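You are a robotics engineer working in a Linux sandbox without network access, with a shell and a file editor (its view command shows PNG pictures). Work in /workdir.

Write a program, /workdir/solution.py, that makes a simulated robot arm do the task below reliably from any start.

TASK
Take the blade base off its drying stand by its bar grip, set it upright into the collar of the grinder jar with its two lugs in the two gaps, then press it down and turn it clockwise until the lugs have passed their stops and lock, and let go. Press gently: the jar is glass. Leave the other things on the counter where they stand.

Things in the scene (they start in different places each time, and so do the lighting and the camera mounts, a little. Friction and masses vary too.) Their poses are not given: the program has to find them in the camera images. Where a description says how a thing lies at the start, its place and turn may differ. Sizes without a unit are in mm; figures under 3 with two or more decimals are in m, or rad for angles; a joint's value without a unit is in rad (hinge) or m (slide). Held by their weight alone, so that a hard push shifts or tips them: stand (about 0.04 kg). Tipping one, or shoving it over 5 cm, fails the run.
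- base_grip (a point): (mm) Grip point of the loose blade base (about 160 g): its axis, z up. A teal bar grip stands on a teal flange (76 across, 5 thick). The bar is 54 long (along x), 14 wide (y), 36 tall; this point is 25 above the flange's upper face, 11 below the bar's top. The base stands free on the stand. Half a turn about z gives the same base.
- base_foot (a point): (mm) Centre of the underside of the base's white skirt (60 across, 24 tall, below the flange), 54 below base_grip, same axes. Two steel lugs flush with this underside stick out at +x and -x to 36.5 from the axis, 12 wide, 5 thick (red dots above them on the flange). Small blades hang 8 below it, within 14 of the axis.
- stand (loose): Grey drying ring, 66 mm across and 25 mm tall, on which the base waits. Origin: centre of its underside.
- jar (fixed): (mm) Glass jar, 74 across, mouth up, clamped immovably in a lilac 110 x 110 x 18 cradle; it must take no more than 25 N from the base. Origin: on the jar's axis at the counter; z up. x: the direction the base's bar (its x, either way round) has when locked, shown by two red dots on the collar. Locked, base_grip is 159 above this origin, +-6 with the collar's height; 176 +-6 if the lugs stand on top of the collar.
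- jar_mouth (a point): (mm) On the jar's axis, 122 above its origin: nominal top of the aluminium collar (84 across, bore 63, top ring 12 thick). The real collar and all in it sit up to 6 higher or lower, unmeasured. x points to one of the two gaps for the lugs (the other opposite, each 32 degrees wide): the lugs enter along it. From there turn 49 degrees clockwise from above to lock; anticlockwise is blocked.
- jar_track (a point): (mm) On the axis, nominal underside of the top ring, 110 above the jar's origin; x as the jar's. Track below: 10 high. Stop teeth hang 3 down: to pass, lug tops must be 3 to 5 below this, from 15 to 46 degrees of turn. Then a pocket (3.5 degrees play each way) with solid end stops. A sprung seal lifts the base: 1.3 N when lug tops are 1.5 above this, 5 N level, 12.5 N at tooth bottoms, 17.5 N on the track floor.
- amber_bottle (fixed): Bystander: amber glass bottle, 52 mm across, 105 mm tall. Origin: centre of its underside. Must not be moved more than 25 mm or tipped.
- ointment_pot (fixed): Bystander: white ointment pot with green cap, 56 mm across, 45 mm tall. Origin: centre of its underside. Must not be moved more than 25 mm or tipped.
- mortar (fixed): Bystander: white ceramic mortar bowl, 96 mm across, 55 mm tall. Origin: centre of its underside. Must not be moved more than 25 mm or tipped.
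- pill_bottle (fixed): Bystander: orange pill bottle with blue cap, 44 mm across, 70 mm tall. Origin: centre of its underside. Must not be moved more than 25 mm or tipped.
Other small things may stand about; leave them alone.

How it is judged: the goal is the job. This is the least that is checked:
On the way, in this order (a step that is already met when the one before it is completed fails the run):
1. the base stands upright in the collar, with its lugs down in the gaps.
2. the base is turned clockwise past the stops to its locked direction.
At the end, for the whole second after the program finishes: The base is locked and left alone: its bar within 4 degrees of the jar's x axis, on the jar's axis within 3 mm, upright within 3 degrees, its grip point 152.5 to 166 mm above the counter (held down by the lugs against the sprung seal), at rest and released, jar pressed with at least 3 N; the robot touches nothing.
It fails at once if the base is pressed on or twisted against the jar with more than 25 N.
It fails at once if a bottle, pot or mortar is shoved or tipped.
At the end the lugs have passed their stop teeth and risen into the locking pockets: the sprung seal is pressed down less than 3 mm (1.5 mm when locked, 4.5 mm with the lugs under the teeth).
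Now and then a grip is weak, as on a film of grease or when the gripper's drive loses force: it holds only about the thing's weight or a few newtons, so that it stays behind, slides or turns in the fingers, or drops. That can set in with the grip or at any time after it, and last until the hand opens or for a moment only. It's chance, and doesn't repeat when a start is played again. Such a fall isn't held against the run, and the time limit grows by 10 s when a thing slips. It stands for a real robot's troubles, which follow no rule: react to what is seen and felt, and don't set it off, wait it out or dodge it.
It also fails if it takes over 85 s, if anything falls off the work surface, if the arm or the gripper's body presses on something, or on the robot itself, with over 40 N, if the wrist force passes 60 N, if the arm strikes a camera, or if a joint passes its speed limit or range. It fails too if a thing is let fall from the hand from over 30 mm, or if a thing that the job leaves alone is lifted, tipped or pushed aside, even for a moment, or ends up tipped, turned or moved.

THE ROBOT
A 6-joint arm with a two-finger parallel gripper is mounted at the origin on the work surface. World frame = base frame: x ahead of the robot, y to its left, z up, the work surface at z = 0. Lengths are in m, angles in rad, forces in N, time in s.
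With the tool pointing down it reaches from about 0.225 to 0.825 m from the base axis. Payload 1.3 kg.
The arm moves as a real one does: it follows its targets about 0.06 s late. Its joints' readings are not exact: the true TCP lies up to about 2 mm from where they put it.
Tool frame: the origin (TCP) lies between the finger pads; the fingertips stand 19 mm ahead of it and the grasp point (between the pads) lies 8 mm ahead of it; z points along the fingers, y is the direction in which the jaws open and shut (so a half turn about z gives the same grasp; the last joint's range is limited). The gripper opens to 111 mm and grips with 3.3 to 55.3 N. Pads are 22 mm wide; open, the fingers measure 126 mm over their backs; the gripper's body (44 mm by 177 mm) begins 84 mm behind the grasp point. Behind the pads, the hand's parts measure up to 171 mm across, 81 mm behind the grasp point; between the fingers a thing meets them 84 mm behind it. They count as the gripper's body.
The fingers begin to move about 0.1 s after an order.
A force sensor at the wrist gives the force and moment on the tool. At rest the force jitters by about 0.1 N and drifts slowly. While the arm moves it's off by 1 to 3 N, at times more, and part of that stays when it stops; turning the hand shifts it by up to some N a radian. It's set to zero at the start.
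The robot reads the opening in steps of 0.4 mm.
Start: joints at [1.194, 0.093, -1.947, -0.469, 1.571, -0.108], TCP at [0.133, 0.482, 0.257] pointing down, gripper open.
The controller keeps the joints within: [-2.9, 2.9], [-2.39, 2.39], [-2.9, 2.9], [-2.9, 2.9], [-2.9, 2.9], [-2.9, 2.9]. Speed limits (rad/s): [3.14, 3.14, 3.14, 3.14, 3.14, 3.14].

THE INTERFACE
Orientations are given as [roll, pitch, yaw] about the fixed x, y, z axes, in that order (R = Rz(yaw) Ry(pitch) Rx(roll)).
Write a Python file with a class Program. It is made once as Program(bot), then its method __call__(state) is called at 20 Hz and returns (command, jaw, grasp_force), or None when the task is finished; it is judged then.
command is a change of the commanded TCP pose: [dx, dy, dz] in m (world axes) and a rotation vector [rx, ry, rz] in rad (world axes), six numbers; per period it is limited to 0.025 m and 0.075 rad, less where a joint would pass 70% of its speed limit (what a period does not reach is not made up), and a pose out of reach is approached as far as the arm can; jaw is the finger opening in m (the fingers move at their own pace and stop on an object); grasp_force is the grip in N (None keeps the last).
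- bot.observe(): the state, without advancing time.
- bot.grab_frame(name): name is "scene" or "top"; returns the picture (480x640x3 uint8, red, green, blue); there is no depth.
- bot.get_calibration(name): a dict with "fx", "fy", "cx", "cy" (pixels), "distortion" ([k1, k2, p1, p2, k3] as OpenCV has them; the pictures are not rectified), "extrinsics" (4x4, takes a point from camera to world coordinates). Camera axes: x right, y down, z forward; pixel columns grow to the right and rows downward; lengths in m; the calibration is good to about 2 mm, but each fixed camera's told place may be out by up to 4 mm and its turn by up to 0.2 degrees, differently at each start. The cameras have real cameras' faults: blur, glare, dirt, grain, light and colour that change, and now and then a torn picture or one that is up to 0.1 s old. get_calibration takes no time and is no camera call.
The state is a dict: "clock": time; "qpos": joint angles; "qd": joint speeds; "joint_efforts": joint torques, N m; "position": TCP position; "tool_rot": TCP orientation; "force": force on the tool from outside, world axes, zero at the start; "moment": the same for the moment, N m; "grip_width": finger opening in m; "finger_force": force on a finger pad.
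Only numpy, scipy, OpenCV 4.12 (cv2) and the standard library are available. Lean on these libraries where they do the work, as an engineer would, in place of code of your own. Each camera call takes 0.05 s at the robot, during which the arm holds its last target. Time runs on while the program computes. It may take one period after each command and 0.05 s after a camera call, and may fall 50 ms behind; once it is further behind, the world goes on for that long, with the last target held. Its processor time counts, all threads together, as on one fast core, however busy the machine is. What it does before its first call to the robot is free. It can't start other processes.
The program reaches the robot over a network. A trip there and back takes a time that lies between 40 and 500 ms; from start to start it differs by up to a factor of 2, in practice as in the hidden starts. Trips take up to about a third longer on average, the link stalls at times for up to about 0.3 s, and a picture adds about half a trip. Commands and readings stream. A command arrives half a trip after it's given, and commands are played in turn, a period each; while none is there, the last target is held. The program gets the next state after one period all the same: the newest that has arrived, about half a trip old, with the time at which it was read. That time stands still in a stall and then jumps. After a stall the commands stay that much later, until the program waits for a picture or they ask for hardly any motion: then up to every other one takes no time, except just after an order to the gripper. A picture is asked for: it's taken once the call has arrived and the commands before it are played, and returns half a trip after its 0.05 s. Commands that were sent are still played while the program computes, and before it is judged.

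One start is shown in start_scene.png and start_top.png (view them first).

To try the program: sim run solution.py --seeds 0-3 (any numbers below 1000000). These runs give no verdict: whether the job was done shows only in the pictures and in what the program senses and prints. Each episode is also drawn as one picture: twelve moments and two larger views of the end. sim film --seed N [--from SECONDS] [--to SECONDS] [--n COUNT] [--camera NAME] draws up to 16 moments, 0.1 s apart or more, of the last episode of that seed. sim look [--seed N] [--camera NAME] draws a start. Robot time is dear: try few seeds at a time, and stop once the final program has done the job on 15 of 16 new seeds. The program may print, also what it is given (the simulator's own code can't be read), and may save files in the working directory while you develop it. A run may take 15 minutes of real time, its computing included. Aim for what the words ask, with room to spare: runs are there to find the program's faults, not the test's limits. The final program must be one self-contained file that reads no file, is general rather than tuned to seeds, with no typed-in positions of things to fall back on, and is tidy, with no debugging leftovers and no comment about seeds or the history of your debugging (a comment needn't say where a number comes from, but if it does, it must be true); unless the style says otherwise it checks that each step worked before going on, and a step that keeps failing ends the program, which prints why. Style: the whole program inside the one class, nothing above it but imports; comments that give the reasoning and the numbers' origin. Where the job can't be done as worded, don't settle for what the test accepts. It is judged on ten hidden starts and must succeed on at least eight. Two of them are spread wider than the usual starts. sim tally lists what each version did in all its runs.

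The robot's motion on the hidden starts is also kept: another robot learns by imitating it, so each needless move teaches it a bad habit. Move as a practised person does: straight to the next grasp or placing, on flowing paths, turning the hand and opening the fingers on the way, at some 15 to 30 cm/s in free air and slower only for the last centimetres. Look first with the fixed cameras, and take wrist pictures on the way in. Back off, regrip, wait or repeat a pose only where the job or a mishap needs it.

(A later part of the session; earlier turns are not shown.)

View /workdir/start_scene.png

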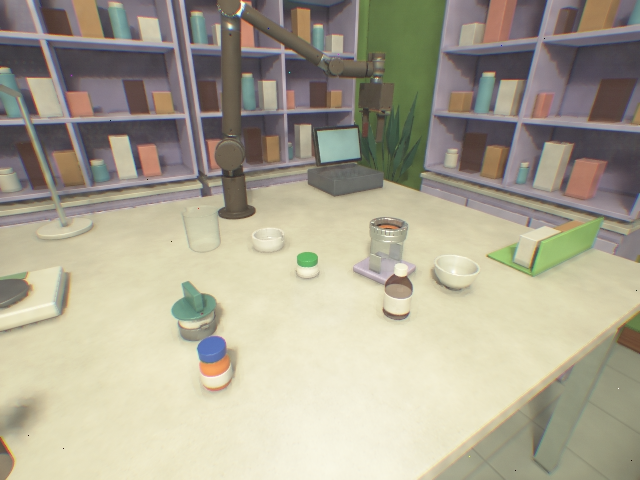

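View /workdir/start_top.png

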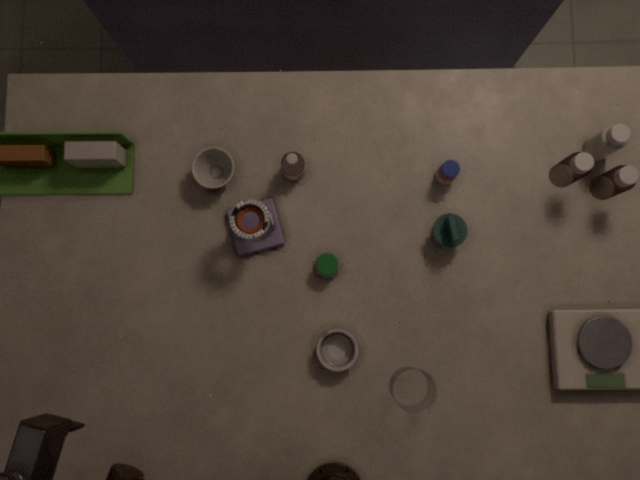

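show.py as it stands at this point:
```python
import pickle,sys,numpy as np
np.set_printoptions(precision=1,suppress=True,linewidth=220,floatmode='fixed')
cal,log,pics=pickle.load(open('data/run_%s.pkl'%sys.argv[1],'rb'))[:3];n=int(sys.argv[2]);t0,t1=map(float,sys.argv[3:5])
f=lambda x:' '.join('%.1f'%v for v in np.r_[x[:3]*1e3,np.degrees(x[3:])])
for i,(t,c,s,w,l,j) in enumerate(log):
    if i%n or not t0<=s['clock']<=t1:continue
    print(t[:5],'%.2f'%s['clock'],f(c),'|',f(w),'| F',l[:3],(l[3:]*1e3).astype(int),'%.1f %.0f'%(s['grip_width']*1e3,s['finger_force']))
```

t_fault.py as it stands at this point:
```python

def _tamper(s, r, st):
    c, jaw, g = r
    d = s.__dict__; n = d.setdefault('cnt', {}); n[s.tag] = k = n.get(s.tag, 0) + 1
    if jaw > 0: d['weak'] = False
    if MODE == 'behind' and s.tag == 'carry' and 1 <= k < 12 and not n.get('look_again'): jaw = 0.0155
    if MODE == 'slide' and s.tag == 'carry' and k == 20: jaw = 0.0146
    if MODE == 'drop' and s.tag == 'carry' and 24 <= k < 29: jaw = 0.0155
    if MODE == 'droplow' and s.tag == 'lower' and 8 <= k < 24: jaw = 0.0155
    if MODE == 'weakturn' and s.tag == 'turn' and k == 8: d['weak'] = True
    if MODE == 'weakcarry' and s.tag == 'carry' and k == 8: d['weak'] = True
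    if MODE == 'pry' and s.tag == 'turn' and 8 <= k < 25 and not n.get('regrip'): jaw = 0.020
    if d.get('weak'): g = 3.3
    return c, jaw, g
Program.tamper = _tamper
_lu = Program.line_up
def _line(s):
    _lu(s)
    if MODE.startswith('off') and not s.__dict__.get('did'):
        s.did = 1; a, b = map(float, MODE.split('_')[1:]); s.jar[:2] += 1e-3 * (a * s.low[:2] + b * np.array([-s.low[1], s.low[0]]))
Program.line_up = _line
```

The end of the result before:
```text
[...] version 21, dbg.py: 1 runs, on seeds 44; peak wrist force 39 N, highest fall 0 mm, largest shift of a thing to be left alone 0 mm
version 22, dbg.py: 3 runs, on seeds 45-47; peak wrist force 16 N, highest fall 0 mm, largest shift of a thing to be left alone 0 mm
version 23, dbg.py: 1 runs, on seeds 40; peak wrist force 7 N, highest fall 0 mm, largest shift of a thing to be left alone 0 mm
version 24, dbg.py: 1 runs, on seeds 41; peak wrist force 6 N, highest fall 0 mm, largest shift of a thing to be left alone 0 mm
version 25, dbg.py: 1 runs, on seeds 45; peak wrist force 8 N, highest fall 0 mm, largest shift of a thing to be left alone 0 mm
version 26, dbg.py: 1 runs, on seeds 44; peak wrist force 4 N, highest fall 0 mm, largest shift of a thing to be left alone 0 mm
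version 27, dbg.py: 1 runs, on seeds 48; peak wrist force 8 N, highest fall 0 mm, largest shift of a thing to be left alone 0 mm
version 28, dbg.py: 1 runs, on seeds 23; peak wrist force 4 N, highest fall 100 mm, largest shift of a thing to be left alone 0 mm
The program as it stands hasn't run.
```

```bash
cd /workdir && sed -n 283,540p solution.py
```

```bash
cd /workdir && sed -i "s/d\['weak'\]/d['wk']/g; s/d.get('weak')/d.get('wk')/" t_fault.py && python3 show.py 48 4 12 42
```

```text
        raise self.Failed("the pressing force does not build up")

    def turn(self, stop):
        """Turns clockwise to `stop`, level and at an even force. Returns whether the base came along."""
        give, torque = self.give(), self.load()[5]
        # Pushed towards the shoulder by the bore's far wall, the arm bears down harder (by up to
        # 8 N in trials), so the base is steered 1 mm towards the near wall.
        end = np.r_[self.target[:2] - 0.001 * give[:2] / np.linalg.norm(give[:2]), self.target[2:5], stop]
        for step in self.increments([(end, 0.025)], 0.4):
            load = self.load()
            if self.pried():
                return False
            if load[5] - torque > 0.35:  # 10 N at the lugs: against a tooth or the end stops
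                yaw = self.where()[5]
                yield from self.move([(np.r_[self.target[:5], yaw + np.radians(2)], 0.04)], 0.1)
                return yaw < self.entry - self.TURN
            over, under = max(0.0, load[2] - self.PRESS - 1), max(0.0, self.PRESS - 1 - load[2])
            lean = np.r_[0, 0, 0, self.where()[3:5], 0]
            trim = 0.0012 * over * self.Z - under * give - 1.2 * lean  # per second
            yield self.target + step + self.comply(1.2) + trim * self.DT * self.fresh
        return True

    def pried(self):
        """Whether the bar has turned in the fingers; 2 mm more opening is 5 degrees."""
        opened = self.state["grip_width"] > 0.016
        self.slipped = self.slipped or opened
        return opened

    def ease(self):
        """Takes the pressure off and returns how far the seal lifted the base."""
        give, pressed = self.give(), self.where()[2]
        per_newton = give + self.Z / self.SEAL
        for _ in range(80):
            push, here = self.load()[2], self.where()
            # The force that would remain if the target stayed, from how far it lies below the base.
            left = (here[2] - self.target[2] + push / self.SEAL) / per_newton[2]
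            if left < 2 and (push < 4 or here[2] > pressed + 0.0032 and not self.weak()):
                break
            less = np.clip(6 * left, 4.0, 30.0) * self.DT * self.fresh
            yield self.target + less * per_newton + self.comply(1.0)
        self.pried()
        return self.where()[2] - pressed

    def regrip(self):
        """Lets go of the base as it rests in the collar, and grips it afresh."""
        here = self.where()
        # A bar that lags by an angle a holds the 22 mm pads 14 cos a + 22 sin a apart.
        spread = np.clip(self.state["grip_width"] / np.hypot(0.014, 0.022), 0, 1)
        lag = max(0.0, np.arcsin(spread) - np.arctan2(0.014, 0.022))
        seated = np.r_[here[:2], self.jar[2] - self.SEAT - 0.001, 0, 0, min(here[5] + lag, self.entry)]
        yield from self.release()
        self.set_grasp(self.GRASP)
        for goal in self.move([(seated, 0.02)], 0.3):
            if self.load()[2] > 5 and self.where()[2] > seated[2] + 0.006:  # the flange is too high
                raise self.Lost("the base does not sit in the collar")
            yield goal
        yield from self.close()
        self.slipped = False

    def look_again(self, last):
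        """Finds the base after a mishap. Returns its pose and whether it has fallen."""
        self.jaw, self.holding = self.OPEN, False
        travel = self.step * [1, 1, 0, 0, 0, 1]
        for share in (0.8, 0.6, 0.4, 0.2):
            yield self.target + share * travel
        yield from self.release()
        self.set_grasp(self.GRASP)
        clear = np.r_[self.target[:2], max(self.target[2], self.where()[2] + 0.05), self.target[3:]]
        if self.target[2] > 0.10 and abs(last[2] - self.STAND) < 0.001:
            # If it merely stayed behind on the stand, the scene camera shows that from here.
            yield from self.wait(0.2)
            scene = self.picture("scene")
            seen, quality = self.fit(last - self.scene_bias, [(scene, self.TEAL, [self.flange, self.bar], [])],
                                     [self.X, self.Y, self.YAW], (4, 3, 2, 1.5, 1.5))
            seen = seen + self.scene_bias
            if quality > 0.8 and np.linalg.norm((seen - last)[:2]) < 0.010:
                return seen, False
        # Otherwise draw the arm in, out of the top camera's way.
        azimuth = np.arctan2(self.target[1], self.target[0])
        aside = np.array([0.27 * np.cos(azimuth), 0.27 * np.sin(azimuth), 0.2, 0, 0, azimuth])
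        yield from self.move([(clear, 0.15), (aside, 0.28)])
        for _ in range(3):
            base = self.find_fallen(self.picture("top"), self.picture("scene"))
            if base is not None:
                return base, not self.in_collar(base)
            yield from self.wait(0.5)  # it may still be rolling
        raise self.Failed("the base is not to be seen with its bar up")

    def in_collar(self, base):
        offset = base - self.jar
        return (np.linalg.norm(offset[:2]) < 0.010 and offset[2] < -0.009 and base[2] > 0.08
                and np.linalg.norm(base[3:5]) < np.radians(7))

    # ------------------------------------------------------------------ motion and touch

    def hand(self, pose):
        return self.matrix(pose) @ self.matrix(self.grasp)

    def set_grasp(self, grasp):
        """Changes where the base is taken to be in the hand, without moving the hand."""
        self.target = self.pose(self.hand(self.target) @ np.linalg.inv(self.matrix(grasp)), self.target[5])
        self.grasp = grasp

    def where(self):
        """The foot's pose according to the joints. The tool's z points down, the base's up."""
        T = np.eye(4)
        T[:3, :3] = Rotation.from_euler("xyz", self.state["tool_rot"]).as_matrix() * [1, -1, -1]
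        T[:3, 3] = self.state["position"]
        return self.pose(T @ np.linalg.inv(self.matrix(self.grasp)), self.target[5])

    def load(self):
        """Force and moment on the hand, less the sensor's drift and the base's weight."""
        return np.r_[self.state["force"], self.state["moment"]] - self.tare

    def give(self):
        """How far the foot yields per newton pushing it up.

        The three pitch joints bend, so the hand also moves outwards and tips (about 11 mm and
        2 degrees at 16 N). Commanding the opposite presses straight down. The lengths and the
        stiffnesses (Nm/rad) were fitted to logged joint angles and torques.
        """
        q, foot = self.state["qpos"], self.where()
        out = np.array([np.cos(q[0]), np.sin(q[0])])
        angles, lengths = np.array([0, q[1], q[1] - q[2]]), np.array([0.206, 0.411, 0.337])
        lever = foot[:2] @ out - np.cumsum(lengths * np.sin(angles))
        height = np.cumsum(lengths * np.cos(angles)) - foot[2]
        bend = lever / [700.0, 430.0, 190.0]
        return np.r_[bend @ height * out, bend @ lever, bend.sum() * out[1], -bend.sum() * out[0], 0]

    def comply(self, ignore):
        """A step that yields to sideways force above `ignore`; 1.2 mm/s per N is steady despite the lag."""
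        side = self.load()[:2]
        excess = side * max(0.0, 1 - ignore / max(np.linalg.norm(side), 1e-6))
        return np.r_[0.0012 * self.DT * excess.clip(-5, 5), 0, 0, 0, 0] * self.fresh

    def guarded(self, path, near):
        """Follows a path that should be free, and gives up on 14 N within 4 cm of `near`."""
        for goal in path:
            if np.linalg.norm((self.where() - near)[:3]) < 0.04 and np.linalg.norm(self.load()[:3]) > 14:
                raise self.Lost("the hand met resistance")
            yield goal

    def move(self, legs, blend=0.5):
        """Targets along straight legs of (pose, speed), smoothed over `blend` seconds, which rounds
        the corners and eases in and out. A leg turns at most 25 rad per m, and 1.2 rad/s."""
        poses = np.array([self.target] + [pose for pose, _ in legs])
        speed = np.array([speed for _, speed in legs])
        change = np.diff(poses, axis=0)
        seconds = np.maximum(np.linalg.norm(change[:, :3], axis=1) / speed,
                             np.linalg.norm(change[:, 3:], axis=1) / np.minimum(25 * speed, 1.2))
        knots = np.r_[0, np.cumsum(seconds + 1e-6)]
        window = np.hanning(round(blend / self.DT) + 2)[1:-1]
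        t = np.arange(2 - len(window), np.ceil(knots[-1] / self.DT) + len(window)) * self.DT
        smooth = [np.convolve(np.interp(t, knots, axis), window / window.sum(), "valid") for axis in poses.T]
        yield from np.transpose(smooth)

    def increments(self, legs, blend):
        return np.diff([self.target, *self.move(legs, blend)], axis=0)

    def wait(self, seconds):
        for _ in range(round(seconds / self.DT)):
            yield self.target

    # ------------------------------------------------------------------ finding the things

    def survey(self):
        """Finds the jar and returns the base's pose. Poor fits call for new pictures."""
        for attempt in range(3):
            top, scene = self.picture("top"), self.picture("scene")
            # Clear views put 0.65 to 1 of an outline on an edge; a thing partly hidden puts less.
            enough = (0.55, 0.45, 0.35)[attempt]
            if self.find_jar(top, scene, enough):
                base = self.find_base(top, scene, enough)
                if base is not None:
                    return base
        raise self.Failed("the jar or the base is not to be seen")

    def find_jar(self, top, scene, enough):
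        """Sets self.jar: the centre of the collar's top, and the locked direction as its yaw."""
        # The orange seal is a ring 38 mm inside (measured in pictures), seen through the bore.
        red, green, _ = self.log_colours(top)
        xy, match = self.spots(np.clip(red - green, 0, 0.5), 0.106,
                               [(0.020, 0.030, 1), (0, 0.016, -0.5), (0.034, 0.042, -0.5)])[0]
        if match < 0.08:  # the jar scores 0.15 to 0.4
            return False
        flat, turning = [self.X, self.Y], [self.X, self.Y, self.YAW]
        hole = [(top, -self.ORANGE, [self.cylinder(0.019, 0.105, 0.105)], [])]
        seal, _ = self.fit(np.r_[xy, 0, 0, 0, 0], hole, flat, (3, 2, 1.5))
        # The gaps are the darkest pair of 32 degree arcs in the collar (sampled every 2 degrees).
        ring = np.stack([self.cylinder(r, 0.122, 0.122, 180) for r in (0.033, 0.035, 0.037)]) + seal[:3]
        light = (self.sample(top[1], self.project("top", ring)) @ self.BRIGHT).reshape(-1, 90).mean(0)
        dark = uniform_filter1d(light, 15, mode="wrap") / uniform_filter1d(light, 31, mode="wrap")
        yaw = np.radians(2.0 * dark.argmin()) - self.TURN
        # The cradle is square to the jar, and its long edges give the direction more finely. Its
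        # rounded edges and the collar's 30 mm depth were measured in pictures. Taking the root
        # evens out its lit and shaded faces.
        block = np.vstack([self.box(0.0545, 0.051, 0.003, 0.015), self.box(0.051, 0.0545, 0.003, 0.015),
                           self.box(0.052, 0.052, 0, 0.018)])
        from_above, from_side = ([((cam, cv2.GaussianBlur(np.sqrt(image), (0, 0), 0.7)), self.LILAC, [block],
                                   [self.cylinder(0.042, 0.092, 0.122)])] for cam, image in (top, scene))
        above, sure_above = self.fit(seal + yaw * self.YAW, from_above, turning, (4, 3, 2, 1.5, 1.5))
        shifts = np.arange(-0.016, 0.0161, 0.004)  # the cameras were seen to differ by up to 13 mm
        side = max((above + dx * self.X + dy * self.Y for dx in shifts for dy in shifts),
                   key=lambda pose: self.strength(pose, from_side))
        side, sure_side = self.fit(side, from_side, turning, (3, 2, 1.5, 1.5))
        if (min(sure_above, sure_side) < enough or np.linalg.norm((side - above)[:2]) > 0.025
                or max(abs(above[5] - yaw), abs(above[5] - side[5])) > np.radians(6)):
            return False
        height = self.collar_height(scene, side)
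        seal, _ = self.fit(seal + (height - 0.122) * self.Z, hole, flat, (1.5,))
        above[:2] = (above[:2] + seal[:2]) / 2
        # The scene camera is a little better than the top one across its view and, looking down
        # at only 30 degrees, half as good along it. Both are then moved to agree on the jar.
        gap, across = (side - above)[:2], self.across(side)[:2]
        xy = above[:2] + 0.2 * gap + 0.4 * (gap @ across) * across
        self.jar = np.r_[xy, height, 0, 0, (above[5] + side[5]) / 2]
        self.eye("top")[:2] += xy - above[:2]
        self.eye("scene")[:2] += xy - side[:2]
        return True

    def collar_height(self, scene, jar):
        """Matches the collar's lower edge and the bore's near rim, above which the seal shows."""
        dx, dy = self.eye("scene")[:2] - jar[:2]
        arc = np.arctan2(dy, dx) + np.linspace(-0.8, 0.8, 25)
        heights = np.arange(0.1135, 0.1305, 0.00025)
        score = 0
        for radius, below, colour in ((0.042, 0.030, -self.BRIGHT), (0.0315, 0.0, self.ORANGE)):
            grid = np.broadcast_arrays(jar[0] + radius * np.cos(arc), jar[1] + radius * np.sin(arc),
                                       heights[:, None] - below)
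            score += np.gradient((self.sample(scene[1], self.project("scene", np.dstack(grid))) @ colour).mean(1))
        return np.clip(heights[uniform_filter1d(score, 7).argmax()], 0.115, 0.129)

    def find_base(self, top, scene, enough):
        """The base on its stand: its place from above, the bar's direction from both cameras."""
        flat, turning = [self.X, self.Y], [self.X, self.Y, self.YAW]
        fits = (self.fit(np.r_[xy, self.STAND, 0, 0, 0], self.flange_edges(top), flat, (3, 2, 1.5))
                for xy in self.flange_spots(top, self.STAND + 0.029))
        above = next((pose for pose, quality in fits if quality > enough), None)
        if above is None:
            return None
        side, _ = self.fit(above, self.flange_edges(scene), flat, (5, 4, 3, 2))
        from_above, from_side = self.base_edges(top), self.base_edges(scene)
        turn = max((yaw * self.YAW for yaw in np.radians(np.arange(-90, 90, 6))),
                   key=lambda t: self.strength(above + t, from_above[1:]) + 2 * self.strength(side + t, from_side))
        above, sure_above = self.fit(above + turn, from_above, turning, (2, 1.5, 1.5))
        side, sure_side = self.fit(side + turn, from_side, turning, (2, 2, 1.5, 1.5))
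        if sure_above < enough:
            return None
        # The fingers square the bar up, so the top view alone will do if the side view is blocked.
        if sure_side > 0.6:
            above[5] = (above[5] + 2 * side[5]) / 3
        self.scene_bias = (above - side) * [1, 1, 0, 0, 0, 0]
        return above

    def find_fallen(self, top, scene):
        """The base at any place and lean, from both cameras at once; None if nothing fits."""
        eye, free = self.eye("top"), np.eye(6)
        leans = [(0.0, 0.0)] + [(lean * np.cos(a), lean * np.sin(a))
```

```text
lower 12.12 597.3 249.6 142.6 3.3 7.3 66.0 | 593.1 248.9 157.2 3.2 7.3 66.2 | F [-0.5  0.5  0.1] [-4 29  0] 13.9 40
lower 12.33 598.1 250.2 133.3 3.3 7.3 66.0 | 597.9 250.4 148.4 3.3 7.1 66.1 | F [-0.7  0.1 -0.5] [-9 21  6] 13.9 40
lower 12.54 598.1 250.2 127.8 3.3 7.3 66.0 | 599.3 250.9 137.2 3.3 7.1 66.0 | F [-0.5  0.4 -0.9] [  5  21 -18] 13.9 40
lower 12.73 598.1 250.2 125.3 3.3 7.3 66.0 | 598.3 250.6 129.9 3.3 7.2 66.0 | F [ 0.2  1.0 -0.1] [18 32 -7] 13.9 40
lower 12.93 598.1 250.2 122.9 3.3 7.3 66.0 | 598.1 250.7 127.0 3.3 7.2 66.0 | F [0.0 0.3 0.2] [28 17  7] 13.9 40
lower 13.12 598.1 250.2 120.5 3.3 7.3 66.0 | 597.8 250.6 124.4 3.3 7.3 66.0 | F [0.1 0.9 0.3] [ 5 18 -2] 13.9 40
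lower 13.33 598.1 250.2 118.1 3.3 7.3 66.0 | 598.7 251.0 123.4 3.3 7.1 65.6 | F [-1.0  0.7  3.3] [-32 230 -23] 13.9 40
seat 13.53 598.1 250.2 124.4 3.3 7.3 66.0 | 599.7 251.4 123.1 3.4 6.8 65.8 | F [-2.7 -0.3  8.2] [-137  526    2] 13.9 40
seat 13.74 599.1 249.8 132.8 3.3 7.3 66.0 | 599.9 251.5 123.1 3.4 6.8 65.9 | F [0.6 0.5 8.3] [  19 -109    0] 13.9 40
seat 13.93 601.3 248.8 135.8 3.3 7.3 66.0 | 596.4 249.5 123.7 3.1 7.9 66.5 | F [0.4 0.8 2.7] [  55 -185  -14] 13.9 40
seat 14.12 601.3 248.8 135.8 3.3 7.3 66.0 | 596.1 248.8 126.6 3.0 8.3 66.3 | F [-0.6  0.3  0.2] [ 48  32 -22] 13.9 40
lower 14.34 601.3 248.8 135.2 3.3 7.3 66.0 | 599.8 248.8 133.8 3.2 7.6 66.1 | F [-0.1  1.0  0.1] [15 27  1] 13.9 40
lower 14.54 601.3 248.8 129.5 3.3 7.3 66.0 | 600.5 248.8 135.4 3.3 7.4 66.0 | F [-0.2  0.8  0.3] [19 20  2] 13.9 40
lower 14.73 601.3 248.8 126.4 3.3 7.3 66.0 | 602.6 249.3 136.4 3.4 7.0 66.0 | F [-0.5  1.0 -0.5] [14 20  5] 13.9 40
lower 14.93 601.3 248.8 124.0 3.3 7.3 66.0 | 603.4 249.5 134.9 3.4 6.7 66.0 | F [-0.7  0.7  0.0] [ 6 51 11] 13.9 40
lower 15.13 601.3 248.8 121.6 3.3 7.3 66.0 | 601.7 249.0 127.9 3.3 7.1 66.0 | F [-0.6  0.4  0.1] [26 11  3] 13.9 40
lower 15.34 601.3 248.8 119.2 3.3 7.3 66.0 | 601.3 248.9 123.5 3.3 7.2 66.0 | F [-1.3  0.6  2.3] [-19 251  12] 13.9 40
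seat 15.54 601.3 248.8 119.5 3.3 7.3 66.0 | 602.6 249.5 123.2 3.3 6.9 65.4 | F [-1.8  0.2  5.8] [-120  366    3] 13.9 40
seat 15.73 601.3 248.8 129.1 3.3 7.3 66.0 | 603.4 249.9 123.0 3.4 6.7 65.6 | F [-2.4 -0.1  9.1] [-158  547  -12] 13.9 40
seat 15.93 603.8 247.6 135.0 3.3 7.3 66.0 | 602.5 249.1 123.3 3.3 7.2 66.6 | F [1.4 1.3 6.8] [ 126 -361   20] 13.9 40
seat 16.13 604.5 247.4 135.8 3.3 7.3 66.0 | 598.3 246.8 124.2 3.0 8.3 66.2 | F [-0.9  0.8 -0.7] [18 11 -2] 13.9 40
seat 16.33 604.5 247.4 135.8 3.3 7.3 66.0 | 602.8 246.3 132.0 3.1 7.7 66.0 | F [-0.4  0.9  0.5] [ 8 -3 12] 13.9 40
lower 16.54 604.5 247.4 134.2 3.3 7.3 66.0 | 603.7 246.5 134.8 3.2 7.5 66.0 | F [-0.1  0.5 -0.1] [ 7  9 17] 13.9 40
lower 16.73 604.5 247.4 128.4 3.3 7.3 66.0 | 604.1 246.6 135.5 3.2 7.4 65.9 | F [-0.5  0.4 -0.2] [ 8 -4  5] 13.9 40
lower 16.93 604.5 247.4 125.8 3.3 7.3 66.0 | 607.5 247.6 137.3 3.4 6.7 66.0 | F [-0.4  0.0 -0.0] [32  4  2] 13.9 40
lower 17.13 604.5 247.4 123.4 3.3 7.3 66.0 | 606.3 247.3 132.9 3.4 6.8 66.0 | F [0.3 0.1 0.3] [11 26  3] 13.9 40
lower 17.33 604.5 247.4 121.0 3.3 7.3 66.0 | 605.0 246.9 126.5 3.3 7.1 65.9 | F [-0.4  0.7  0.1] [ 7 23 10] 13.9 40
lower 17.53 604.5 247.4 118.6 3.3 7.3 66.0 | 605.1 247.0 123.3 3.3 7.2 65.9 | F [-0.5  0.5  1.1] [-1 -2 22] 13.9 40
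seat 17.74 604.5 247.4 121.7 3.3 7.3 66.0 | 606.4 247.4 122.9 3.4 6.9 65.3 | F [-1.1  0.4  5.3] [-68 223  17] 13.9 40
seat 17.93 604.8 247.2 131.2 3.3 7.3 66.0 | 607.0 247.4 122.7 3.4 6.8 65.5 | F [-1.2  0.1  7.7] [-118  306    4] 13.9 40
seat 18.13 607.5 246.0 135.6 3.3 7.3 66.0 | 604.5 245.2 123.3 3.2 7.6 66.2 | F [1.1 1.2 4.2] [ 124 -337  -14] 13.9 40
seat 18.34 607.6 245.9 135.8 3.3 7.3 66.0 | 602.6 243.0 125.5 3.0 8.4 65.9 | F [-0.4 -0.3 -0.7] [15 -1  2] 13.9 40
seat 18.54 607.6 245.9 135.8 3.3 7.3 66.0 | 606.3 245.1 133.3 3.2 7.6 66.0 | F [-0.4  0.5 -0.5] [28 21 -6] 13.9 40
lower 18.74 607.6 245.9 132.7 3.3 7.3 66.0 | 606.7 245.9 135.2 3.2 7.4 66.0 | F [-0.2  0.6  0.0] [22 28  8] 13.9 40
lower 18.94 607.6 245.9 127.6 3.3 7.3 66.0 | 606.8 246.0 135.4 3.2 7.4 66.0 | F [-0.3  0.5  0.1] [-1 67  5] 13.9 40
lower 19.12 607.6 245.9 125.2 3.3 7.3 66.0 | 610.7 247.1 137.3 3.5 6.6 66.1 | F [-0.1  0.8  0.5] [ 5 -1 11] 13.9 40
lower 19.32 607.6 245.9 122.8 3.3 7.3 66.0 | 608.8 246.6 131.4 3.4 6.9 66.0 | F [-0.5  0.9 -0.1] [10 14  0] 13.9 40
lower 19.54 607.6 245.9 120.4 3.3 7.3 66.0 | 607.7 246.3 125.3 3.3 7.2 66.0 | F [0.4 0.9 0.3] [27 26 10] 13.9 40
lower 19.72 607.6 245.9 118.0 3.3 7.3 66.0 | 608.0 246.4 122.9 3.3 7.2 66.0 | F [-0.2  0.7  1.1] [-11  34  -4] 13.9 40
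seat 19.94 607.6 245.9 121.1 3.3 7.3 66.0 | 609.4 246.8 122.5 3.4 6.9 65.3 | F [-1.9  0.5  6.3] [-100  298  -19] 13.9 40
seat 20.13 607.9 245.8 130.7 3.3 7.3 66.0 | 609.9 246.8 122.3 3.4 6.7 65.5 | F [-1.5  0.2  8.7] [-121  334   13] 13.9 40
seat 20.34 610.6 244.6 135.4 3.3 7.3 66.0 | 607.4 244.8 122.9 3.1 7.6 66.3 | F [2.1 0.5 4.9] [  51 -388   -5] 13.9 40
seat 20.54 610.8 244.5 135.8 3.3 7.3 66.0 | 604.4 244.6 125.0 2.9 8.4 66.2 | F [-0.5  1.0 -0.7] [13 11  6] 13.9 40
seat 20.73 610.8 244.5 135.8 3.3 7.3 66.0 | 608.6 245.8 133.0 3.2 7.7 66.2 | F [-0.6  0.5  0.1] [45 -4 -4] 13.9 40
carry 20.93 611.5 244.7 137.9 3.3 7.2 66.0 | 609.7 245.0 135.0 3.2 7.5 66.1 | F [-0.3  0.1 -0.7] [18  0  5] 13.9 40
carry 21.13 608.2 246.6 151.6 3.3 7.0 66.0 | 610.5 244.6 136.5 3.2 7.3 66.0 | F [-0.8  0.5 -0.5] [15 27 10] 13.9 40
carry 21.33 599.2 249.7 161.6 3.3 7.3 66.0 | 610.2 244.4 146.0 3.3 7.1 65.9 | F [-0.2  1.3 -0.2] [22  1 12] 13.9 40
carry 21.54 598.1 250.2 159.9 3.3 7.3 66.0 | 603.3 247.5 163.7 3.4 6.9 65.8 | F [-0.8  0.4 -0.4] [11 81  7] 13.9 40
carry 21.73 598.1 250.2 159.8 3.3 7.3 66.0 | 598.4 253.6 164.3 3.3 7.1 66.3 | F [-0.5  1.2  0.4] [ 5 -2  2] 13.9 40
lower 22.28 599.3 252.5 156.8 3.3 7.3 66.0 | 599.6 253.3 164.0 3.2 7.2 66.0 | F [-0.7 -0.1 -0.1] [20  7  0] 13.9 40
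lower 22.49 598.2 250.6 143.4 3.3 7.3 66.0 | 599.7 253.0 162.5 3.3 7.0 66.0 | F [-1.2  0.7  0.5] [ 48   6 -15] 13.9 40
lower 22.68 597.8 250.0 133.7 3.3 7.3 66.0 | 598.0 251.0 149.1 3.3 7.2 65.9 | F [-1.1  0.7 -0.5] [68 42  5] 13.9 40
lower 22.89 597.8 250.0 127.9 3.3 7.3 66.0 | 597.5 250.0 136.4 3.3 7.3 66.0 | F [-0.4  0.1 -0.2] [78 25 13] 13.9 40
lower 23.07 597.8 250.0 125.4 3.3 7.3 66.0 | 597.5 250.0 129.6 3.3 7.3 66.0 | F [-0.5 -0.1 -0.8] [66 25 -1] 13.9 40
lower 23.28 597.8 250.0 123.0 3.3 7.3 66.0 | 597.8 250.1 126.8 3.3 7.3 66.0 | F [-0.3  0.0  0.1] [ 75  23 -13] 13.9 40
lower 23.48 597.8 250.0 120.6 3.3 7.3 66.0 | 598.5 250.4 125.8 3.3 7.1 65.5 | F [-1.9  0.1  3.0] [ 59 218   0] 13.9 40
seat 23.67 597.8 250.0 126.9 3.3 7.3 66.0 | 599.5 250.9 125.6 3.4 6.8 65.6 | F [-3.0 -0.1  7.8] [-82 524   2] 13.9 40
seat 23.88 595.9 250.8 134.1 3.3 7.3 66.0 | 599.7 250.9 125.5 3.4 6.8 65.8 | F [-0.2  0.4  8.2] [ 86 -96   5] 13.9 40
seat 24.08 594.6 251.4 135.8 3.3 7.3 66.0 | 595.5 248.7 126.1 3.1 7.8 66.3 | F [ 0.7 -0.3  3.8] [ 123 -179   15] 13.9 40
seat 24.27 594.6 251.4 135.8 3.3 7.3 66.0 | 593.3 248.0 129.6 3.1 7.9 65.9 | F [-1.2  0.1 -0.1] [92 -8 -9] 13.9 40
lower 24.48 594.6 251.4 134.2 3.3 7.3 66.0 | 593.0 249.3 132.8 3.1 7.7 65.9 | F [-1.2  0.4  0.1] [88  3 -2] 13.9 40
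lower 24.68 594.6 251.4 128.4 3.3 7.3 66.0 | 593.5 250.8 134.7 3.2 7.5 66.0 | F [-1.1  0.2  0.0] [82 16  7] 13.9 40
lower 24.88 594.6 251.4 125.8 3.3 7.3 66.0 | 596.8 252.2 136.5 3.4 6.7 66.0 | F [-0.4  0.9 -0.2] [96 12 -9] 13.9 40
lower 25.08 594.6 251.4 123.4 3.3 7.3 66.0 | 596.6 252.2 133.4 3.4 6.7 66.0 | F [-0.3  0.8  0.2] [52 16 13] 13.9 40
lower 25.28 594.6 251.4 121.0 3.3 7.3 66.0 | 595.0 251.7 126.6 3.3 7.1 66.0 | F [-1.0  0.1 -0.4] [ 60  36 -11] 13.9 40
seat 25.48 594.5 251.4 119.5 3.3 7.3 66.0 | 596.1 252.3 125.7 3.4 6.9 65.4 | F [-2.4 -0.1  5.0] [-44 354 -20] 13.9 40
seat 25.68 594.5 251.4 127.9 3.3 7.3 66.0 | 597.4 252.9 125.4 3.4 6.6 65.6 | F [-3.6 -0.3 10.1] [-155  653  -10] 13.9 40
seat 25.88 592.4 252.4 134.5 3.3 7.3 66.0 | 597.0 252.6 125.5 3.4 6.8 66.1 | F [1.1 0.9 8.2] [ 100 -295  -20] 13.9 40
seat 26.08 591.4 252.8 135.8 3.3 7.3 66.0 | 591.7 250.0 126.0 3.1 7.9 66.2 | F [-0.1  1.0  1.4] [ 71 -57  -9] 13.9 40
seat 26.28 591.4 252.8 135.8 3.3 7.3 66.0 | 589.3 252.3 130.8 3.1 7.8 66.1 | F [-0.8  0.6  0.2] [68 16  1] 13.9 40
lower 26.49 591.4 252.8 134.2 3.3 7.3 66.0 | 588.6 253.9 133.2 3.1 7.7 66.2 | F [-0.9  0.3 -0.2] [74 19  0] 13.9 40
lower 26.69 591.4 252.8 128.4 3.3 7.3 66.0 | 589.6 254.1 134.8 3.2 7.5 66.2 | F [-1.0  0.4  0.1] [81  3 10] 13.9 40
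lower 26.88 591.4 252.8 125.8 3.3 7.3 66.0 | 593.0 255.2 136.7 3.4 6.7 66.2 | F [-0.3  0.1  0.3] [94 -4 -6] 13.9 40
lower 27.08 591.4 252.8 123.4 3.3 7.3 66.0 | 592.6 255.0 133.1 3.4 6.8 66.2 | F [-1.5 -0.1 -0.3] [59 45  2] 13.9 40
lower 27.28 591.4 252.8 121.0 3.3 7.3 66.0 | 591.6 253.5 126.6 3.3 7.1 66.0 | F [-1.4  0.1  0.1] [70 29 18] 13.9 40
seat 27.49 591.4 252.9 119.5 3.3 7.3 66.0 | 592.4 253.9 124.6 3.4 7.0 65.3 | F [-1.9  0.4  4.2] [ 20 282 -28] 13.9 40
seat 27.68 591.4 252.9 127.9 3.3 7.3 66.0 | 590.7 256.0 120.9 3.5 7.3 65.9 | F [-0.2  0.8  1.0] [152 -21 -12] 13.9 40
seat 27.88 589.2 253.8 134.5 3.3 7.3 66.0 | 589.4 256.0 121.2 3.7 7.7 66.2 | F [1.4 0.7 4.4] [ 228 -203  -30] 13.9 40
seat 28.08 588.2 254.3 135.8 3.3 7.3 66.0 | 584.4 254.9 123.9 3.5 8.5 66.3 | F [-1.5  3.2 -0.7] [611  92 -71] 13.9 40
seat 28.27 588.2 254.3 135.8 3.3 7.3 66.0 | 589.6 246.3 132.8 2.7 7.5 65.7 | F [-0.3  0.6  1.2] [107  27   8] 13.9 40
lower 28.47 588.2 254.3 134.2 3.3 7.3 66.0 | 589.1 249.2 134.8 3.0 7.4 65.7 | F [-0.7 -0.2 -0.3] [13  0  6] 13.9 40
lower 28.68 588.2 254.3 128.4 3.3 7.3 66.0 | 587.5 254.2 135.6 3.1 7.4 66.1 | F [-0.7  0.0  0.1] [88 41  1] 13.9 40
lower 28.88 588.2 254.3 125.8 3.3 7.3 66.0 | 590.5 256.7 137.5 3.4 6.6 66.2 | F [-0.7  0.7  0.1] [80 23  5] 13.9 40
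lower 29.07 588.2 254.3 123.4 3.3 7.3 66.0 | 589.2 256.4 133.1 3.4 6.8 66.2 | F [-1.5  0.6 -0.4] [53 41 -9] 13.9 40
lower 29.28 588.2 254.3 121.0 3.3 7.3 66.0 | 587.9 255.9 126.4 3.3 7.2 66.1 | F [-1.2  0.4 -0.2] [62 31  3] 13.9 40
lower 29.48 588.2 254.3 118.6 3.3 7.3 66.0 | 587.5 255.9 122.6 3.3 7.3 66.1 | F [-0.9  0.5 -0.2] [100  27   0] 13.9 40
lower 29.68 588.2 254.3 116.2 3.3 7.3 66.0 | 588.5 256.0 121.4 3.4 7.1 66.1 | F [-1.1  0.8  2.7] [115 174  10] 13.9 40
seat 29.89 588.2 254.3 122.4 3.3 7.3 66.0 | 590.0 256.0 121.1 3.6 6.9 65.5 | F [-1.5  0.2  7.5] [  6 532  28] 13.9 40
seat 30.07 588.5 254.1 131.8 3.3 7.3 66.0 | 590.2 256.0 121.0 3.6 6.9 65.1 | F [0.5 0.8 8.0] [137  71   1] 13.9 40
seat 30.28 589.8 253.6 135.7 3.3 7.3 66.0 | 585.1 255.4 121.8 3.7 8.2 65.8 | F [0.6 1.0 1.1] [ 425 -149  -52] 13.9 40
seat 30.49 589.8 253.6 135.8 3.3 7.3 66.0 | 586.9 251.2 128.9 2.5 7.8 66.1 | F [0.5 1.1 1.0] [142   0  -2] 13.9 40
carry 30.69 589.8 253.6 135.8 3.3 7.3 66.0 | 590.3 248.5 133.9 3.1 7.5 65.6 | F [-0.5  0.8  0.1] [152  31 -19] 13.9 40
carry 30.89 591.0 253.8 140.1 3.3 7.1 66.0 | 590.7 249.6 135.5 3.1 7.3 65.7 | F [-1.0  0.3  0.0] [61  7  3] 13.9 40
carry 31.07 594.8 252.0 156.1 3.3 7.1 66.0 | 590.5 251.7 137.1 3.2 7.2 65.8 | F [-0.7  0.5  0.2] [73 10 -7] 13.9 40
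carry 31.27 597.7 250.1 161.3 3.3 7.3 66.0 | 592.7 253.3 150.4 3.3 7.1 66.0 | F [0.2 0.5 0.1] [77 41  8] 13.9 40
carry 31.49 597.8 250.0 159.8 3.3 7.3 66.0 | 596.2 253.9 163.6 3.3 7.1 66.3 | F [-0.5  0.3 -0.2] [79 20  0] 13.9 40
lower 31.69 597.8 250.0 159.6 3.3 7.3 66.0 | 598.0 250.4 163.8 3.3 7.0 66.0 | F [-0.0  0.0  0.0] [0 0 0] 13.9 40
lower 32.23 598.6 250.7 151.1 3.3 7.3 66.0 | 598.3 250.1 162.2 3.3 7.1 66.0 | F [-0.8  0.0  0.4] [-5 13  0] 13.9 40
lower 32.43 599.6 251.6 138.6 3.3 7.3 66.0 | 600.4 250.7 158.5 3.4 6.9 66.0 | F [-0.7  0.6  0.4] [  6 -21  -6] 13.9 40
lower 32.64 599.7 251.6 130.6 3.3 7.3 66.0 | 599.8 250.6 141.9 3.3 7.3 65.9 | F [0.1 0.5 0.1] [-16 -29  13] 13.9 40
lower 32.85 599.7 251.6 126.8 3.3 7.3 66.0 | 600.1 250.7 132.7 3.3 7.3 65.9 | F [-0.7  1.0  0.1] [ 1 -1 25] 13.9 40
lower 33.04 599.7 251.6 124.4 3.3 7.3 66.0 | 599.9 250.6 127.9 3.3 7.3 65.9 | F [-0.7  0.2  0.4] [ 9 -1  8] 13.9 40
lower 33.24 599.7 251.6 122.0 3.3 7.3 66.0 | 600.1 250.7 126.0 3.3 7.2 65.8 | F [-0.5 -0.3  1.3] [-35 105  19] 13.9 40
seat 33.44 599.7 251.6 122.4 3.3 7.3 66.0 | 601.1 251.7 125.7 3.3 7.0 65.4 | F [-1.1 -0.7  5.3] [-134  309   18] 13.9 40
seat 33.64 599.2 251.8 131.4 3.3 7.3 66.0 | 601.8 252.1 125.5 3.4 6.8 65.6 | F [-2.5 -0.9  8.8] [-228  484    1] 13.9 40
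seat 33.83 596.6 253.0 135.6 3.3 7.3 66.0 | 600.8 251.4 125.7 3.3 7.2 66.6 | F [1.3 0.5 7.2] [ 163 -397   -3] 13.9 40
seat 34.05 596.5 253.1 135.8 3.3 7.3 66.0 | 594.2 250.6 127.0 3.0 8.2 66.1 | F [-0.8  1.0 -0.4] [ 0 -2 19] 13.9 40
lower 34.23 596.5 253.1 135.6 3.3 7.3 66.0 | 593.3 254.3 131.6 3.1 7.8 66.2 | F [-0.5  0.1  0.1] [ 9 -7  9] 13.9 40
lower 34.44 596.5 253.1 131.0 3.3 7.3 66.0 | 593.1 255.9 133.8 3.1 7.6 66.3 | F [-0.2  0.3  0.3] [22 -7 -3] 13.9 40
lower 34.65 596.5 253.1 127.0 3.3 7.3 66.0 | 594.5 256.0 134.6 3.2 7.4 66.3 | F [-0.5 -0.1  0.3] [29 13  0] 13.9 40
lower 34.84 596.5 253.1 124.6 3.3 7.3 66.0 | 598.5 255.2 136.1 3.4 6.6 66.2 | F [-0.2 -0.0  0.2] [-11  14   7] 13.9 40
lower 35.04 596.5 253.1 122.2 3.3 7.3 66.0 | 597.2 253.5 129.4 3.3 7.0 66.0 | F [-0.1 -0.2 -0.4] [-5  8 -7] 13.9 40
lower 35.25 596.4 253.1 119.8 3.3 7.3 66.0 | 597.5 253.5 125.8 3.4 7.0 65.5 | F [-1.5  0.5  2.9] [-22 192  -1] 13.9 40
seat 35.45 596.4 253.1 126.0 3.3 7.3 66.0 | 598.8 254.1 125.5 3.4 6.7 65.6 | F [-2.6 -0.3  9.1] [-171  583   21] 13.9 40
seat 35.64 594.9 253.7 133.7 3.3 7.3 66.0 | 598.9 254.1 125.5 3.4 6.7 65.6 | F [-0.2  0.1  9.2] [-24  10  -9] 13.9 40
seat 35.85 593.3 254.5 135.8 3.3 7.3 66.0 | 594.8 251.8 126.0 3.2 7.7 66.2 | F [1.1 0.8 3.7] [  75 -217    8] 13.9 40
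seat 36.05 593.3 254.5 135.8 3.3 7.3 66.0 | 592.3 251.0 130.0 3.1 7.9 65.8 | F [-0.1 -0.3  1.0] [ -5 -24   2] 13.9 40
lower 36.24 593.3 254.5 135.2 3.3 7.3 66.0 | 591.9 252.4 132.8 3.2 7.7 65.9 | F [-0.8 -0.1  0.0] [ 11 -32  -8] 13.9 40
lower 36.44 593.3 254.5 129.5 3.3 7.3 66.0 | 592.1 253.8 134.7 3.2 7.5 66.0 | F [-0.3 -0.2  0.7] [39 -5 -4] 13.9 40
lower 36.64 593.3 254.5 126.4 3.3 7.3 66.0 | 594.1 254.9 135.8 3.3 7.0 66.0 | F [-0.0  0.5  0.4] [ 9 -2 -8] 13.9 40
lower 36.84 593.3 254.5 124.0 3.3 7.3 66.0 | 595.8 255.5 135.1 3.5 6.6 66.0 | F [-0.2  0.5  0.2] [ 16 -30   6] 13.9 40
lower 37.04 593.3 254.5 121.6 3.3 7.3 66.0 | 593.8 254.8 127.8 3.3 7.1 66.0 | F [-0.6  0.4  0.1] [20 -5 17] 13.9 40
lower 37.25 593.3 254.5 119.2 3.3 7.3 66.0 | 593.4 255.3 123.9 3.4 7.2 66.0 | F [-0.8  0.6  0.8] [100  -5 -13] 13.9 40
lower 37.44 593.3 254.5 116.8 3.3 7.3 66.0 | 592.4 256.3 120.6 3.2 7.3 66.1 | F [-0.6 -0.1  1.2] [-75  36 -11] 13.9 40
lower 37.64 593.3 254.5 114.4 3.3 7.3 66.0 | 592.9 257.0 118.7 3.4 7.2 66.1 | F [0.5 1.1 1.0] [ 163 -261  -28] 13.9 40
lower 37.85 593.3 254.5 112.0 3.3 7.3 66.0 | 593.0 256.8 116.2 3.3 7.2 66.1 | F [1.4 0.9 0.7] [ 222 -383  -25] 13.9 40
seat 38.04 593.6 254.6 111.0 2.9 6.5 66.0 | 592.9 256.8 113.8 3.6 7.3 66.0 | F [1.6 1.7 0.7] [ 242 -475  -68] 13.9 40
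seat 38.23 594.2 254.6 109.9 2.0 4.4 66.0 | 593.0 256.6 111.9 3.6 7.1 66.0 | F [1.3 1.4 1.4] [ 377 -358  -69] 13.9 40
seat 38.44 594.4 254.9 108.9 1.0 2.3 66.0 | 593.4 256.3 107.7 2.7 5.5 65.8 | F [-1.3  3.9  5.2] [697 296 -53] 13.9 40
seat 38.65 594.6 255.4 107.9 0.1 0.3 66.0 | 593.5 256.0 107.1 1.5 3.2 66.1 | F [-0.3  3.4  3.3] [922 -84 -15] 13.9 40
```

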